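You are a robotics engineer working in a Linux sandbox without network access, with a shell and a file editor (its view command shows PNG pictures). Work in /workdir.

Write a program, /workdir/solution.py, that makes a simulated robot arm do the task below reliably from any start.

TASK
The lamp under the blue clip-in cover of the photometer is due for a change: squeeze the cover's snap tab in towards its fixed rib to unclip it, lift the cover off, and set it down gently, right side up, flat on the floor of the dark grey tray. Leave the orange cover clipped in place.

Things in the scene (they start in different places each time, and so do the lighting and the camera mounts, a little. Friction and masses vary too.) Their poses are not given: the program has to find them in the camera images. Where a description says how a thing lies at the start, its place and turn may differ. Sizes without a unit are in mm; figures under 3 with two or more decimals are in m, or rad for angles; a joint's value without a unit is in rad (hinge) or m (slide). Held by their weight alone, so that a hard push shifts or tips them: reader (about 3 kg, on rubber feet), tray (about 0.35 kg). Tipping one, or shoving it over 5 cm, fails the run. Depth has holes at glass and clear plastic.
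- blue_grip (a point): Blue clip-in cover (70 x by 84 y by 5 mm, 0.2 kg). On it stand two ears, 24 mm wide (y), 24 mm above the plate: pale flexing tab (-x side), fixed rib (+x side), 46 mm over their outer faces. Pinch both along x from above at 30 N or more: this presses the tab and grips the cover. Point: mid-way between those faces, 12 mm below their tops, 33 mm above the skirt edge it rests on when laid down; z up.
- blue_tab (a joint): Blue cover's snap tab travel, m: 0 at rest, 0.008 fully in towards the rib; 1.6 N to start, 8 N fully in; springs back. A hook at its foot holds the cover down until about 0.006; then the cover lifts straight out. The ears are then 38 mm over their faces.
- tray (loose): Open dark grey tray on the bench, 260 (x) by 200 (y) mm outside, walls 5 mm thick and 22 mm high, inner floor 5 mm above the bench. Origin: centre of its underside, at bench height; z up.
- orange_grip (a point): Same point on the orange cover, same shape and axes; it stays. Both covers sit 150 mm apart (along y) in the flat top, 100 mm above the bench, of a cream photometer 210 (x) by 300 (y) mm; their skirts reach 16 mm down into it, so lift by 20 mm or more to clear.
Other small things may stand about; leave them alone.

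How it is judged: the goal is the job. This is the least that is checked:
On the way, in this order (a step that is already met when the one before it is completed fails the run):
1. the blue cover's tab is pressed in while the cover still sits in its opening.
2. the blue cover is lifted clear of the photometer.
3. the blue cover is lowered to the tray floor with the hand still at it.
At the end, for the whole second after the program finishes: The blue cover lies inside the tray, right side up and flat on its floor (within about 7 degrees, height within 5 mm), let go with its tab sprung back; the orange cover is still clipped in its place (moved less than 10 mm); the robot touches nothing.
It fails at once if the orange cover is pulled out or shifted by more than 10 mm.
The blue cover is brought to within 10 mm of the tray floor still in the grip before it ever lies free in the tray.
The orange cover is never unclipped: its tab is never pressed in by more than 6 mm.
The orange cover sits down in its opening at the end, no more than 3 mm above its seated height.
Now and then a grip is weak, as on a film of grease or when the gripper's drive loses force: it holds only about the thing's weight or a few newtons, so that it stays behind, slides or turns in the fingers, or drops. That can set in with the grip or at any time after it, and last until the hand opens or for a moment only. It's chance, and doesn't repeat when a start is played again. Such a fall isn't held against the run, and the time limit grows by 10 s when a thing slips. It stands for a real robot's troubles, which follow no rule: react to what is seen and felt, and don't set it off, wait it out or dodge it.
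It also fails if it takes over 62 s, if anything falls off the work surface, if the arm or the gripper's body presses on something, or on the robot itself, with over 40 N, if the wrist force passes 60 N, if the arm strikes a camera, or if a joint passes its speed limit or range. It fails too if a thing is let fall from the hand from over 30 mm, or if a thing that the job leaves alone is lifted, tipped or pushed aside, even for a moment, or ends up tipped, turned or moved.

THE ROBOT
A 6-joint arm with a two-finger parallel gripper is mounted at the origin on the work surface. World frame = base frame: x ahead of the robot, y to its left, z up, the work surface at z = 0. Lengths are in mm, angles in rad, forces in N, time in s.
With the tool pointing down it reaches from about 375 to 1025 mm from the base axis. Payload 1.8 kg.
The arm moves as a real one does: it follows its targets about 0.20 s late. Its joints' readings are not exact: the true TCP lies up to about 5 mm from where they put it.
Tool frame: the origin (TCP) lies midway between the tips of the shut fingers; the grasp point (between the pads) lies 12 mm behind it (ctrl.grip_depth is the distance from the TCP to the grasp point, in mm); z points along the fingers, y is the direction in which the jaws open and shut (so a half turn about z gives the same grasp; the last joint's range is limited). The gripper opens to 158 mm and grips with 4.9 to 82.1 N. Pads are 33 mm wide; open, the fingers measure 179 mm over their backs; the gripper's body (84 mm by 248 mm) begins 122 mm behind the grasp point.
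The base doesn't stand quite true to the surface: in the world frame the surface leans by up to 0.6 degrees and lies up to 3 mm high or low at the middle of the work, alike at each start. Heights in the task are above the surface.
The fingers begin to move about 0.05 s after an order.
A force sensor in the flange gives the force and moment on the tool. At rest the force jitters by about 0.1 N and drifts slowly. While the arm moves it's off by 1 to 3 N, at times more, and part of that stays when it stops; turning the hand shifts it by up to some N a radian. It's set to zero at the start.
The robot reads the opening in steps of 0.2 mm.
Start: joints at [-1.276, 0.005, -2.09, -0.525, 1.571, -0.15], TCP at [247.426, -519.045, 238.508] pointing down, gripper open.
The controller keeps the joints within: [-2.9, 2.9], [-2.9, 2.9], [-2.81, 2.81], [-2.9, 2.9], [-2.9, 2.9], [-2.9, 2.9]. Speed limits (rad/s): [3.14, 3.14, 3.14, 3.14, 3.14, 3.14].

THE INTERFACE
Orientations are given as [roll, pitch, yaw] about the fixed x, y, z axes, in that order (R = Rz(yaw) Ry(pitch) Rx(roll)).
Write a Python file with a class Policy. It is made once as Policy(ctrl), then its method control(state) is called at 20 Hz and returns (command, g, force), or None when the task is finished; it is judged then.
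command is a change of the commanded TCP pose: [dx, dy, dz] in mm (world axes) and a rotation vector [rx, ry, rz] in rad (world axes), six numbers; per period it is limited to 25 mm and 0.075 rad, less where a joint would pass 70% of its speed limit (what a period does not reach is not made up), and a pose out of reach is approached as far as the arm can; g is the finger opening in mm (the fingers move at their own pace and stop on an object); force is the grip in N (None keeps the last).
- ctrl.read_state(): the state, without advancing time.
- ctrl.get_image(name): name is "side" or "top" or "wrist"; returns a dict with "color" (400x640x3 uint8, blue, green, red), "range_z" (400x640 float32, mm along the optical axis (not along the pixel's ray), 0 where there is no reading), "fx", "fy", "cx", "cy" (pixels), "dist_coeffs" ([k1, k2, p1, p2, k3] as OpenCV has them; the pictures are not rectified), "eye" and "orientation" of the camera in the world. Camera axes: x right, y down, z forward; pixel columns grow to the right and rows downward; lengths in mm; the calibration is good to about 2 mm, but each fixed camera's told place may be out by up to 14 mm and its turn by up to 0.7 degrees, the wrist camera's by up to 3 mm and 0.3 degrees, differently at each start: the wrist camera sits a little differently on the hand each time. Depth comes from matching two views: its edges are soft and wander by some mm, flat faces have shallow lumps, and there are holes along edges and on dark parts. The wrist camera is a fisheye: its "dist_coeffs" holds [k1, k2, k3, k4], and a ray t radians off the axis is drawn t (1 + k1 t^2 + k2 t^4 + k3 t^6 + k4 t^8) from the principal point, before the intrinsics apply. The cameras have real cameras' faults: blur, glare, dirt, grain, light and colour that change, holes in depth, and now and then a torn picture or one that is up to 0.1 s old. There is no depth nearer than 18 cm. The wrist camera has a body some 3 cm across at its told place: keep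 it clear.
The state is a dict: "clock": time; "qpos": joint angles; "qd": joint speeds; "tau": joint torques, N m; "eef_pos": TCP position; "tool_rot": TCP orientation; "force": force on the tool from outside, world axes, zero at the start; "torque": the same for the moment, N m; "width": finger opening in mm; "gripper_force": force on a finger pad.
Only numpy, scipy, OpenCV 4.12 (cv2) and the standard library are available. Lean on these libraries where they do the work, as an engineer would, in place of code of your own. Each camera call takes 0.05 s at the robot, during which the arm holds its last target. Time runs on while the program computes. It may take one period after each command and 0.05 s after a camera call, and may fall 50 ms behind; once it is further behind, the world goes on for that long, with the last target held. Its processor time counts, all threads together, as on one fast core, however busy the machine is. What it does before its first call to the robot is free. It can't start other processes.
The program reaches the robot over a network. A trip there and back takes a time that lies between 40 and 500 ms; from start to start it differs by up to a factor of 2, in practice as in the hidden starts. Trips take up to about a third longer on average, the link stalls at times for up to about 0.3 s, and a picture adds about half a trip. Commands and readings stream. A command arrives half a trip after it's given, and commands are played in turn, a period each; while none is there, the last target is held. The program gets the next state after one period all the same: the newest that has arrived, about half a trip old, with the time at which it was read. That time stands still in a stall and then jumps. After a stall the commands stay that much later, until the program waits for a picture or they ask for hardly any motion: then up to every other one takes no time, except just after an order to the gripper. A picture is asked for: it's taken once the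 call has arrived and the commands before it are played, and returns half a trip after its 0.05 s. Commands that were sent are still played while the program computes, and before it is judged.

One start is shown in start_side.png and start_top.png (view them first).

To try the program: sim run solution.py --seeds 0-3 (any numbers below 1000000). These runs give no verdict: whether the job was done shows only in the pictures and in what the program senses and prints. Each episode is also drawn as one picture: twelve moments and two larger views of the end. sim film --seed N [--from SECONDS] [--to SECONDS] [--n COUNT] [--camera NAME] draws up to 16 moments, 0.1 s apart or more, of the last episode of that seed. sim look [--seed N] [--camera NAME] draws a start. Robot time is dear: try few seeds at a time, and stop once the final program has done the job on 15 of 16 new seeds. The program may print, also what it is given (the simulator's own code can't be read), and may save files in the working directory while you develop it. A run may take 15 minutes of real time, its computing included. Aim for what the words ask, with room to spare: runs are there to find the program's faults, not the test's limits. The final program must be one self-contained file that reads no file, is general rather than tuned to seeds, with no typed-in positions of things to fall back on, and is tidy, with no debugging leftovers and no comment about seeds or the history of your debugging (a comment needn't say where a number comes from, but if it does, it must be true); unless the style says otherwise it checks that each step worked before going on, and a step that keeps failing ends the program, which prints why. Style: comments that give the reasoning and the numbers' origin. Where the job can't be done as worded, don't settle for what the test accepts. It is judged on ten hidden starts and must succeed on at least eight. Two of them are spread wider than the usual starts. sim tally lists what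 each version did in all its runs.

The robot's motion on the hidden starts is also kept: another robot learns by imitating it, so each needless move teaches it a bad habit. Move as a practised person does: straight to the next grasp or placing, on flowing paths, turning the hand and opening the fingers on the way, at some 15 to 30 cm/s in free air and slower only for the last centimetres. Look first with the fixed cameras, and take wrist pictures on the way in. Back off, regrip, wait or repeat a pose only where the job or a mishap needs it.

View /workdir/start_side.png

View /workdir/start_top.png

```bash
cd /workdir; ls -la; sim --help; sim run --help; sim look --help; sim film --help; nproc; python3 -V
```

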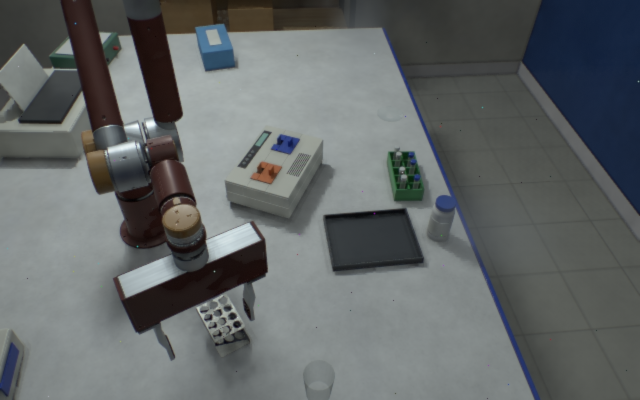

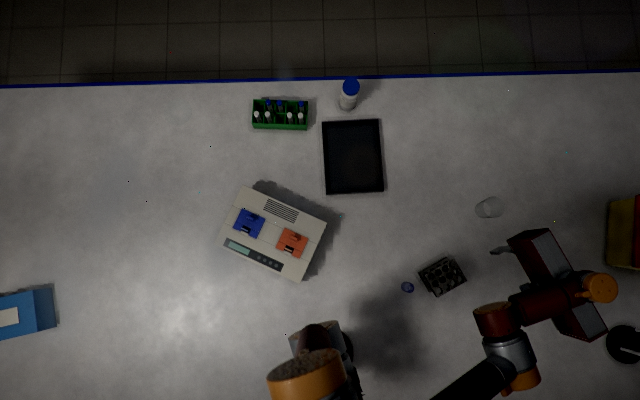

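```text
total 568
drwxr-xr-x  3 agent agent   4096 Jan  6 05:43 .
drwxr-xr-x 23 root  root    4096 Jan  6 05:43 ..
drwxr-xr-x  2 agent agent   4096 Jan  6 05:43 pics
-rw-r--r--  1 agent agent 243987 Jan  1  1970 start_side.png
-rw-r--r--  1 agent agent 321861 Jan  1  1970 start_top.png
usage: sim [-h] {run,look,film,tally} ...

positional arguments:
  {run,look,film,tally}

options:
  -h, --help            show this help message and exit
usage: sim run [-h] [--seeds SEEDS] [--film] program

positional arguments:
  program

options:
  -h, --help     show this help message and exit
  --seeds SEEDS
  --film
usage: sim look [-h] [--seed SEED] [--camera CAMERA]

options:
  -h, --help       show this help message and exit
  --seed SEED
  --camera CAMERA
usage: sim film [-h] [--seed SEED] [--from START] [--to STOP] [--n N]
                [--camera CAMERA]

options:
  -h, --help       show this help message and exit
  --seed SEED
  --from START
  --to STOP
  --n N
  --camera CAMERA
4
Python 3.13.15
```

```bash
cd /workdir; for s in 1 2 3 4 5 6 7 8; do sim look --seed $s --camera top; done; sim look --seed 1 --camera wrist; sim look --seed 1; ls pics; python3 -c "import cv2,scipy,numpy;print(cv2.__version__,scipy.__version__,numpy.__version__)"; python3 -c "import matplotlib"
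```

```text
picture: /workdir/pics/look_1.png
picture: /workdir/pics/look_2.png
picture: /workdir/pics/look_3.png
picture: /workdir/pics/look_4.png
picture: /workdir/pics/look_5.png
picture: /workdir/pics/look_6.png
picture: /workdir/pics/look_7.png
picture: /workdir/pics/look_8.png
picture: /workdir/pics/look_9.png
picture: /workdir/pics/look_10.png
look_1.png
look_10.png
look_2.png
look_3.png
look_4.png
look_5.png
look_6.png
look_7.png
look_8.png
look_9.png
4.12.0 1.16.1 2.3.5
Traceback (most recent call last):
  File "<string>", line 1, in <module>
    import matplotlib
ModuleNotFoundError: No module named 'matplotlib'
```

```bash
cd /workdir; python3 -c "
import cv2,numpy as np
I=[cv2.imread(f'pics/look_{i}.png') for i in range(1,11)]
print([i.shape for i in I])
I=[cv2.resize(i,(640,400)) for i in I]
cv2.imwrite('m.png',np.vstack([np.hstack(I[k:k+2]) for k in range(0,10,2)]))"
```

View /workdir/m.png

```text
[(400, 640, 3), (400, 640, 3), (400, 640, 3), (400, 640, 3), (400, 640, 3), (400, 640, 3), (400, 640, 3), (400, 640, 3), (400, 640, 3), (400, 640, 3)]
```

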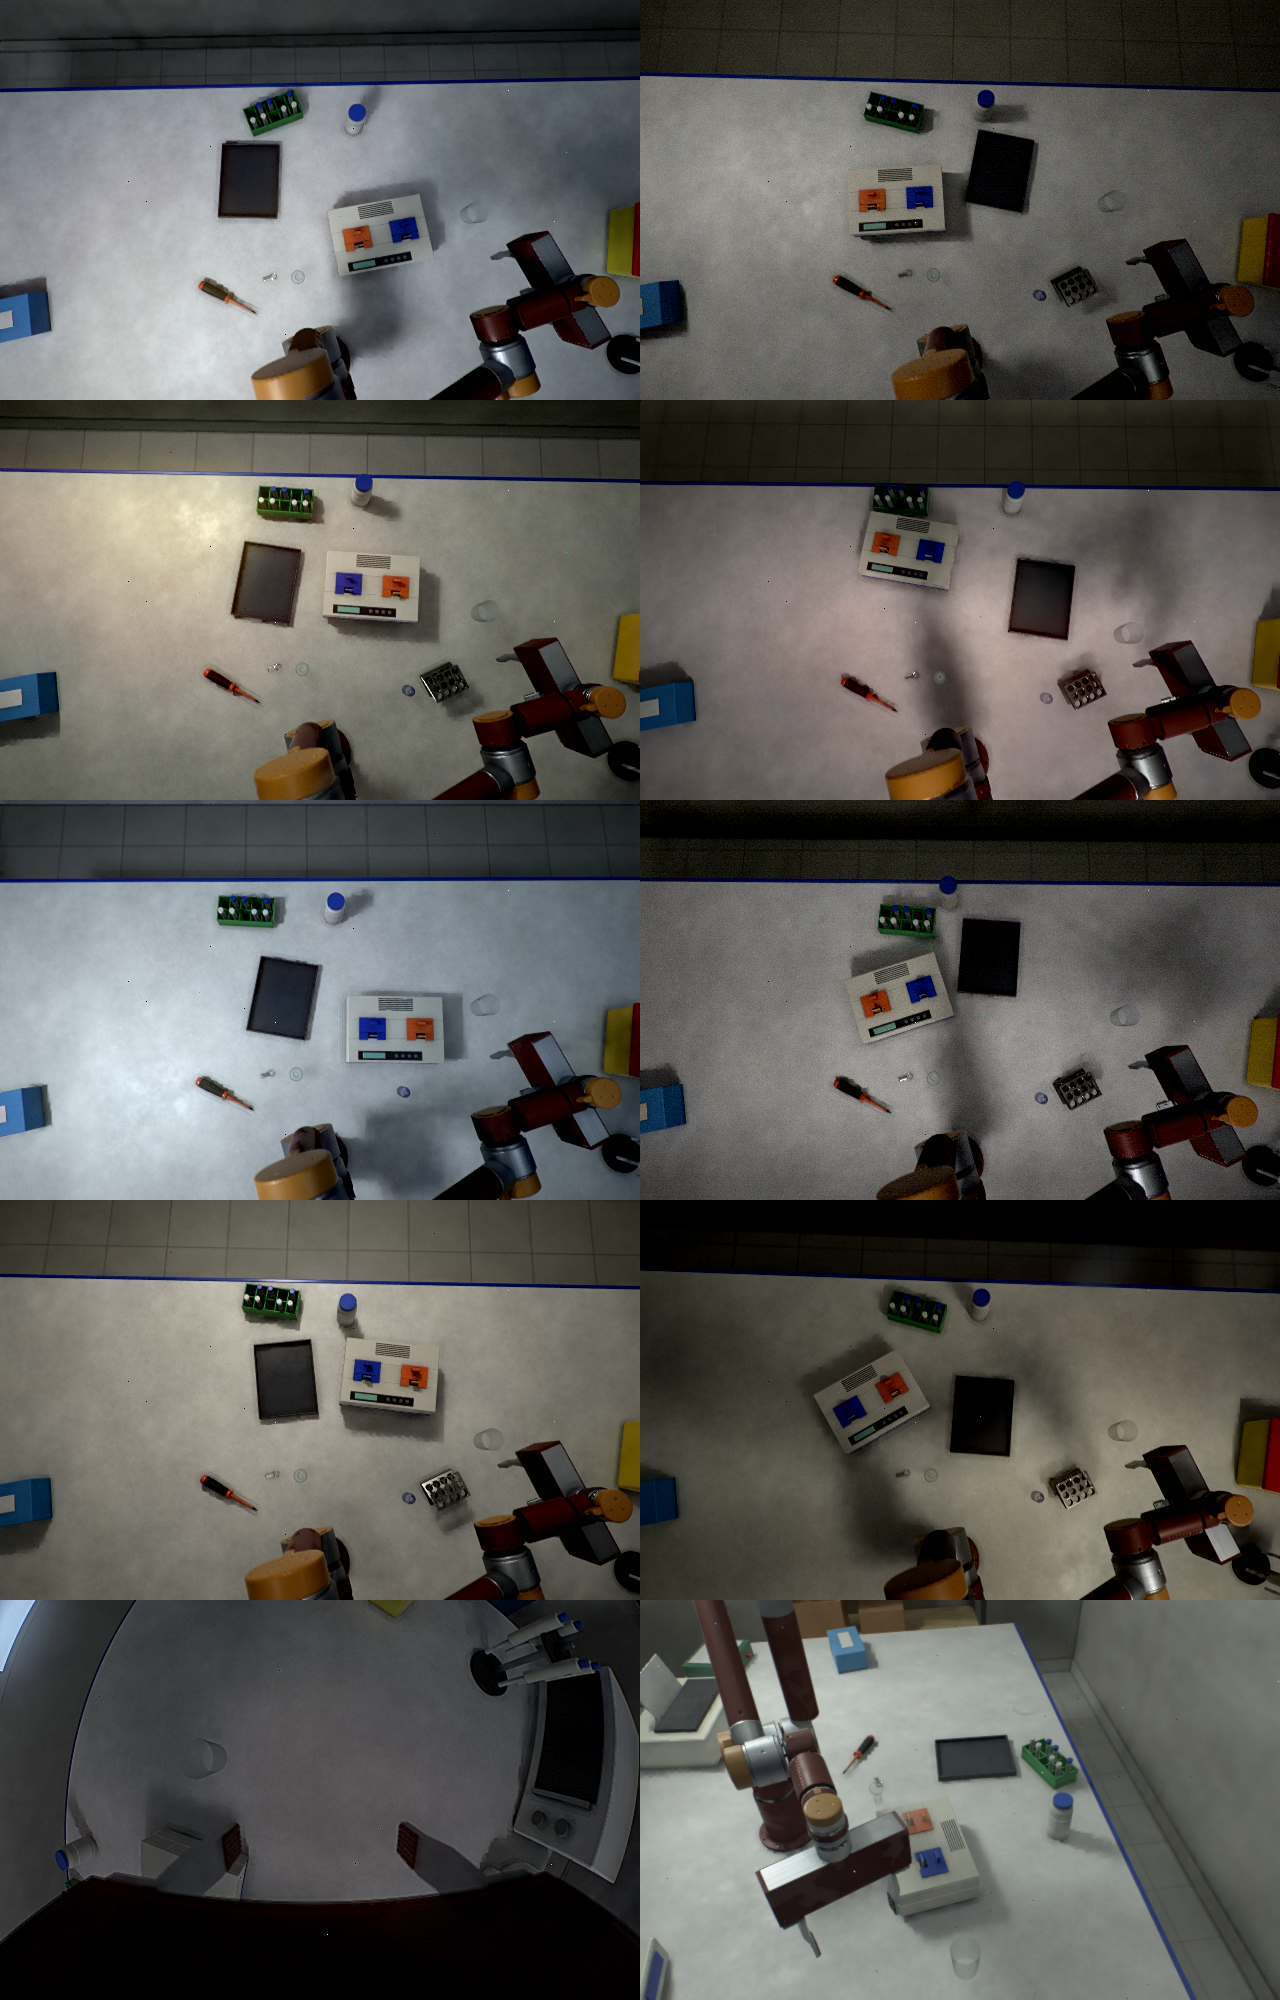

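```bash
cd /workdir; mkdir -p d; cat > cap.py <<'E'
import pickle,time,numpy as np
class Policy:
    def __init__(s,c):
        s.c=c
    def control(s,st):
        d={'st':st}
        print(st, s.c.grip_depth, [a for a in dir(s.c) if a[0]!='_'])
        for n in ['top','side','wrist']:
            d[n]=s.c.get_image(n); print(n,s.c.read_state()['clock'],{k:v for k,v in d[n].items() if k not in('color','range_z')})
        pickle.dump(d,open('/workdir/d/cap_%d.pkl'%(time.time()*1000),'wb'))
        return None
E
sim run cap.py --seeds 1-8; ls d
```

```text
seed 1: ran (2.06 s)
  peaks (forces smoothed over 0.04 s; joint_speed as a share of its limit): {'wrist_N': 0.26, 'joint_speed': 0.0}
  printed:
    {'clock': 0.0, 'qpos': array([-1.27634731,  0.01046429, -2.09055181, -0.51837031,  1.5709719 ,
           -0.1504985 ]), 'qd': array([-0.0039256 ,  0.00062853, -0.00066796, -0.00016581, -0.00192507,
            0.00352784]), 'tau': array([-1.73336611e-01, -2.45957255e+01,  3.08588999e+01, -5.49308839e+00,
            4.81144813e-03,  2.00754590e-02]), 'eef_pos': array([ 246.83062638, -516.60046066,  234.23642394]), 'tool_rot': array([-3.13964239,  0.01168919, -1.12583844]), 'force': array([0., 0., 0.]), 'torque': array([0.00603863, 0.00402552, 0.00227542]), 'gripper_force': 0.0, 'width': 157.92} 11.5 ['MotionError', 'get_image', 'grip_depth', 'read_state']
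    top 0.1833 {'fx': 384.5444444444444, 'fy': 384.5444444444444, 'cx': 319.5, 'cy': 199.5, 'dist_coeffs': array([-0.,  0.,  0.,  0.,  0.]), 'eye': array([ 296.30067093,    4.68736684, 1307.07004935]), 'orientation': array([-2.97716974,  0.01444511, -1.59074791])}
    side 0.425 {'fx': 505.43333333333334, 'fy': 504.8444444444445, 'cx': 315.96666666666664, 'cy': 187.2888888888889, 'dist_coeffs': array([0., 0., 0., 0., 0.]), 'eye': array([  387.35174794, -1082.83284734,  1112.13997332]), 'orientation': array([-2.32429466,  0.01974634, -0.13050033])}
    wrist 0.6833 {'fx': 246.16, 'fy': 246.18400000000003, 'cx': 312.924, 'cy': 212.57600000000002, 'dist_coeffs': array([-0.02315,  0.0018 , -0.00017, -0.00064]), 'eye': array([ 286.41226112, -583.3915616 ,  461.57946436]), 'orientation': array([ 2.91148194e+00,  1.65267427e-03, -2.69721845e+00])}
seed 2: ran (2.26 s)
  peaks (forces smoothed over 0.04 s; joint_speed as a share of its limit): {'wrist_N': 0.26, 'joint_speed': 0.0}
  printed:
    {'clock': 0.0, 'qpos': array([-1.27633702,  0.01046455, -2.09054689, -0.51836342,  1.57096358,
           -0.15049237]), 'qd': array([-0.00435676, -0.00153013,  0.00448313,  0.00122554, -0.00360037,
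           -0.00203123]), 'tau': array([-1.77957633e-01, -2.46148257e+01,  3.08473286e+01, -5.49673827e+00,
           -1.71667619e-02, -1.57112931e-02]), 'eef_pos': array([ 246.83363403, -516.59906463,  234.23768057]), 'tool_rot': array([-3.13965034,  0.01169266, -1.12583428]), 'force': array([0., 0., 0.]), 'torque': array([-9.26998384e-05,  8.77281167e-04,  6.61551984e-04]), 'gripper_force': 0.0, 'width': 157.92} 11.5 ['MotionError', 'get_image', 'grip_depth', 'read_state']
    top 0.2583 {'fx': 384.5444444444444, 'fy': 384.5444444444444, 'cx': 319.5, 'cy': 199.5, 'dist_coeffs': array([-0.,  0.,  0.,  0.,  0.]), 'eye': array([ 314.51392559,   17.24055248, 1323.03934659]), 'orientation': array([-2.97771215, -0.01782599, -1.56015762])}
    side 0.5583 {'fx': 505.43333333333334, 'fy': 504.8444444444445, 'cx': 315.96666666666664, 'cy': 187.2888888888889, 'dist_coeffs': array([0., 0., 0., 0., 0.]), 'eye': array([  386.51981232, -1074.9717469 ,  1135.80019396]), 'orientation': array([-2.33637127, -0.01727382, -0.11934617])}
    wrist 0.8583 {'fx': 246.16, 'fy': 246.18400000000003, 'cx': 312.924, 'cy': 212.57600000000002, 'dist_coeffs': array([-0.02315,  0.0018 , -0.00017, -0.00064]), 'eye': array([ 286.41017208, -583.39597482,  461.57506095]), 'orientation': array([ 2.91147798e+00,  1.64856768e-03, -2.69722177e+00])}
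seed 3: ran (2.26 s)
  peaks (forces smoothed over 0.04 s; joint_speed as a share of its limit): {'wrist_N': 0.26, 'joint_speed': 0.0}
  printed:
    {'clock': 0.0, 'qpos': array([-1.27634443,  0.01046318, -2.09055453, -0.51836429,  1.57098218,
           -0.15050253]), 'qd': array([-0.00492615,  0.00174653,  0.00266286,  0.00191379, -0.00637837,
           -0.0012193 ]), 'tau': array([-1.96093335e-01, -2.46469159e+01,  3.08424471e+01, -5.47242850e+00,
           -6.94169193e-03, -3.21020210e-03]), 'eef_pos': array([ 246.83418897, -516.59578435,  234.23434658]), 'tool_rot': array([-3.13963103,  0.01169518, -1.12583153]), 'force': array([0., 0., 0.]), 'torque': array([-0.00475388,  0.00074459,  0.003624  ]), 'gripper_force': 0.0, 'width': 157.92} 11.5 ['MotionError', 'get_image', 'grip_depth', 'read_state']
    top 0.225 {'fx': 384.5444444444444, 'fy': 384.5444444444444, 'cx': 319.5, 'cy': 199.5, 'dist_coeffs': array([-0.,  0.,  0.,  0.,  0.]), 'eye': array([ 327.67691958,    1.75794242, 1320.00210877]), 'orientation': array([-3.00889792,  0.00789264, -1.54722688])}
    side 0.525 {'fx': 505.43333333333334, 'fy': 504.8444444444445, 'cx': 315.96666666666664, 'cy': 187.2888888888889, 'dist_coeffs': array([0., 0., 0., 0., 0.]), 'eye': array([  367.33826256, -1065.07380146,  1100.17621316]), 'orientation': array([-2.32761966, -0.01441047, -0.1159844 ])}
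    wrist 0.875 {'fx': 246.16, 'fy': 246.18400000000003, 'cx': 312.924, 'cy': 212.57600000000002, 'dist_coeffs': array([-0.02315,  0.0018 , -0.00017, -0.00064]), 'eye': array([ 286.41050572, -583.39316082,  461.57858117]), 'orientation': array([ 2.91147798e+00,  1.64856768e-03, -2.69722177e+00])}
seed 4: ran (2.27 s)
  peaks (forces smoothed over 0.04 s; joint_speed as a share of its limit): {'wrist_N': 0.26, 'joint_speed': 0.0}
  printed:
    {'clock': 0.0, 'qpos': array([-1.27634551,  0.01046461, -2.09054905, -0.51835816,  1.57097349,
           -0.15050305]), 'qd': array([-0.00364149,  0.00083777,  0.00130106, -0.00156521, -0.00729113,
            0.00133349]), 'tau': array([-1.81736517e-01, -2.46316380e+01,  3.08423500e+01, -5.48814542e+00,
           -3.65450542e-02, -1.19602514e-02]), 'eef_pos': array([ 246.83134815, -516.59765186,  234.23540358]), 'tool_rot': array([-3.1396393 ,  0.01169855, -1.12583208]), 'force': array([0., 0., 0.]), 'torque': array([ 0.0008433 , -0.00157725,  0.00738077]), 'gripper_force': 0.0, 'width': 157.92} 11.5 ['MotionError', 'get_image', 'grip_depth', 'read_state']
    top 0.25 {'fx': 384.5444444444444, 'fy': 384.5444444444444, 'cx': 319.5, 'cy': 199.5, 'dist_coeffs': array([-0.,  0.,  0.,  0.,  0.]), 'eye': array([ 300.49967504,   -8.78669226, 1304.58024387]), 'orientation': array([-2.97321234,  0.02226786, -1.56286312])}
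    side 0.5333 {'fx': 505.43333333333334, 'fy': 504.8444444444445, 'cx': 315.96666666666664, 'cy': 187.2888888888889, 'dist_coeffs': array([0., 0., 0., 0., 0.]), 'eye': array([  402.21641286, -1113.94328572,  1126.56517187]), 'orientation': array([-2.31857927e+00,  7.38571539e-04, -6.84162643e-02])}
    wrist 0.8833 {'fx': 246.16, 'fy': 246.18400000000003, 'cx': 312.924, 'cy': 212.57600000000002, 'dist_coeffs': array([-0.02315,  0.0018 , -0.00017, -0.00064]), 'eye': array([ 286.40617594, -583.39323064,  461.57754336]), 'orientation': array([ 2.91147744e+00,  1.64117533e-03, -2.69722752e+00])}
seed 5: ran (2.12 s)
  peaks (forces smoothed over 0.04 s; joint_speed as a share of its limit): {'wrist_N': 0.26, 'joint_speed': 0.0}
  printed:
    {'clock': 0.0, 'qpos': array([-1.27634386,  0.01045651, -2.09055104, -0.51837594,  1.57097494,
           -0.15051265]), 'qd': array([-0.00232413,  0.00366797,  0.00059888, -0.00310781, -0.00462976,
            0.00045669]), 'tau': array([-1.79593204e-01, -2.46713516e+01,  3.08206467e+01, -5.47815828e+00,
           -4.23607326e-02,  9.98514161e-03]), 'eef_pos': array([ 246.83407497, -516.60190056,  234.24236493]), 'tool_rot': array([-3.13964134,  0.01167469, -1.12582087]), 'force': array([0., 0., 0.]), 'torque': array([-0.00710319, -0.00249827, -0.000606  ]), 'gripper_force': 0.0, 'width': 157.92} 11.5 ['MotionError', 'get_image', 'grip_depth', 'read_state']
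    top 0.1167 {'fx': 384.5444444444444, 'fy': 384.5444444444444, 'cx': 319.5, 'cy': 199.5, 'dist_coeffs': array([-0.,  0.,  0.,  0.,  0.]), 'eye': array([ 312.27167432,   13.38889448, 1295.79995242]), 'orientation': array([-2.98771484, -0.00935115, -1.5922587 ])}
    side 0.5333 {'fx': 505.43333333333334, 'fy': 504.8444444444445, 'cx': 315.96666666666664, 'cy': 187.2888888888889, 'dist_coeffs': array([0., 0., 0., 0., 0.]), 'eye': array([  365.24251761, -1086.22023686,  1120.45158055]), 'orientation': array([-2.30800472,  0.01428622, -0.13111692])}
    wrist 0.75 {'fx': 246.16, 'fy': 246.18400000000003, 'cx': 312.924, 'cy': 212.57600000000002, 'dist_coeffs': array([-0.02315,  0.0018 , -0.00017, -0.00064]), 'eye': array([ 286.4006964 , -583.40432527,  461.58565077]), 'orientation': array([ 2.91149323e+00,  1.62275620e-03, -2.69723761e+00])}
seed 6: ran (2.0 s)
  peaks (forces smoothed over 0.04 s; joint_speed as a share of its limit): {'wrist_N': 0.26, 'joint_speed': 0.0}
  printed:
    {'clock': 0.0, 'qpos': array([-1.27635564,  0.01045525, -2.09055131, -0.51836757,  1.57096104,
           -0.15049369]), 'qd': array([-0.00513271,  0.00299996,  0.00253919, -0.00183821, -0.006803  ,
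            0.00159143]), 'tau': array([-1.88474437e-01, -2.46339250e+01,  3.08458950e+01, -5.46783943e+00,
            3.57066422e-03,  9.58639344e-03]), 'eef_pos': array([ 246.82316627, -516.60351961,  234.24127554]), 'tool_rot': array([-3.13965419,  0.01168412, -1.12585159]), 'force': array([0., 0., 0.]), 'torque': array([ 0.00087857, -0.00475357,  0.00327776]), 'gripper_force': 0.0, 'width': 157.92} 11.5 ['MotionError', 'get_image', 'grip_depth', 'read_state']
    top 0.175 {'fx': 384.5444444444444, 'fy': 384.5444444444444, 'cx': 319.5, 'cy': 199.5, 'dist_coeffs': array([-0.,  0.,  0.,  0.,  0.]), 'eye': array([ 335.57472984,  -10.61387416, 1303.81535167]), 'orientation': array([-2.99683492e+00,  5.78009188e-04, -1.55725956e+00])}
    side 0.4083 {'fx': 505.43333333333334, 'fy': 504.8444444444445, 'cx': 315.96666666666664, 'cy': 187.2888888888889, 'dist_coeffs': array([0., 0., 0., 0., 0.]), 'eye': array([  384.81127891, -1087.13359932,  1115.46575745]), 'orientation': array([-2.31002244, -0.03315144, -0.08076064])}
    wrist 0.6417 {'fx': 246.16, 'fy': 246.18400000000003, 'cx': 312.924, 'cy': 212.57600000000002, 'dist_coeffs': array([-0.02315,  0.0018 , -0.00017, -0.00064]), 'eye': array([ 286.38188782, -583.40983903,  461.57893118]), 'orientation': array([ 2.91147621e+00,  1.59019595e-03, -2.69726548e+00])}
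seed 7: ran (2.35 s)
  peaks (forces smoothed over 0.04 s; joint_speed as a share of its limit): {'wrist_N': 0.26, 'joint_speed': 0.0}
  printed:
    {'clock': 0.0, 'qpos': array([-1.27635283,  0.01046487, -2.09055294, -0.51837888,  1.57097355,
           -0.15051018]), 'qd': array([-0.00464233,  0.00014965,  0.00246716,  0.00028946, -0.00282846,
           -0.00148749]), 'tau': array([-1.82299160e-01, -2.46094948e+01,  3.08283321e+01, -5.44717484e+00,
           -3.37699279e-02, -3.02367867e-02]), 'eef_pos': array([ 246.82883537, -516.60359399,  234.23713874]), 'tool_rot': array([-3.13964164,  0.01168215, -1.12583231]), 'force': array([0., 0., 0.]), 'torque': array([ 0.00560172, -0.00195252, -0.00517209]), 'gripper_force': 0.0, 'width': 157.92} 11.5 ['MotionError', 'get_image', 'grip_depth', 'read_state']
    top 0.2417 {'fx': 384.5444444444444, 'fy': 384.5444444444444, 'cx': 319.5, 'cy': 199.5, 'dist_coeffs': array([-0.,  0.,  0.,  0.,  0.]), 'eye': array([ 293.44851148,   -8.30436283, 1291.81007191]), 'orientation': array([-2.96383475,  0.01723984, -1.53841297])}
    side 0.625 {'fx': 505.43333333333334, 'fy': 504.8444444444445, 'cx': 315.96666666666664, 'cy': 187.2888888888889, 'dist_coeffs': array([0., 0., 0., 0., 0.]), 'eye': array([  368.2144951 , -1095.90511091,  1120.13233368]), 'orientation': array([-2.31803716,  0.01936636, -0.12201718])}
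    wrist 0.925 {'fx': 246.16, 'fy': 246.18400000000003, 'cx': 312.924, 'cy': 212.57600000000002, 'dist_coeffs': array([-0.02315,  0.0018 , -0.00017, -0.00064]), 'eye': array([ 286.39866591, -583.39882158,  461.58161447]), 'orientation': array([ 2.91148797e+00,  1.62217412e-03, -2.69723856e+00])}
seed 8: ran (2.25 s)
  peaks (forces smoothed over 0.04 s; joint_speed as a share of its limit): {'wrist_N': 0.26, 'joint_speed': 0.0}
  printed:
    {'clock': 0.0, 'qpos': array([-1.27634683,  0.01045962, -2.09056493, -0.51835912,  1.57097879,
           -0.1504913 ]), 'qd': array([-4.45862979e-03,  1.13917722e-03,  2.44855690e-03,  2.51099372e-05,
           -5.62587067e-03,  1.35453210e-03]), 'tau': array([-1.85556005e-01, -2.46513505e+01,  3.08102992e+01, -5.44783301e+00,
           -3.92287698e-02, -7.71906461e-03]), 'eef_pos': array([ 246.82999722, -516.59019578,  234.22950412]), 'tool_rot': array([-3.13963271,  0.0117076 , -1.12584513]), 'force': array([0., 0., 0.]), 'torque': array([-0.00532512,  0.00186497,  0.00113082]), 'gripper_force': 0.0, 'width': 157.92} 11.5 ['MotionError', 'get_image', 'grip_depth', 'read_state']
    top 0.2417 {'fx': 384.5444444444444, 'fy': 384.5444444444444, 'cx': 319.5, 'cy': 199.5, 'dist_coeffs': array([-0.,  0.,  0.,  0.,  0.]), 'eye': array([ 331.58069745,    6.69469653, 1310.31140376]), 'orientation': array([-2.99892412, -0.02349059, -1.55008903])}
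    side 0.5417 {'fx': 505.43333333333334, 'fy': 504.8444444444445, 'cx': 315.96666666666664, 'cy': 187.2888888888889, 'dist_coeffs': array([0., 0., 0., 0., 0.]), 'eye': array([  399.07332737, -1098.91556025,  1140.71113366]), 'orientation': array([-2.32634589e+00,  1.60583785e-04, -9.96395499e-02])}
    wrist 0.8667 {'fx': 246.16, 'fy': 246.18400000000003, 'cx': 312.924, 'cy': 212.57600000000002, 'dist_coeffs': array([-0.02315,  0.0018 , -0.00017, -0.00064]), 'eye': array([ 286.40208299, -583.40110189,  461.57561494]), 'orientation': array([ 2.91147843e+00,  1.63166752e-03, -2.69723403e+00])}
8 run
cap_1799214256431.pkl
cap_1799214256570.pkl
cap_1799214256917.pkl
cap_1799214256989.pkl
cap_1799214261574.pkl
cap_1799214261820.pkl
cap_1799214262551.pkl
cap_1799214262787.pkl
```

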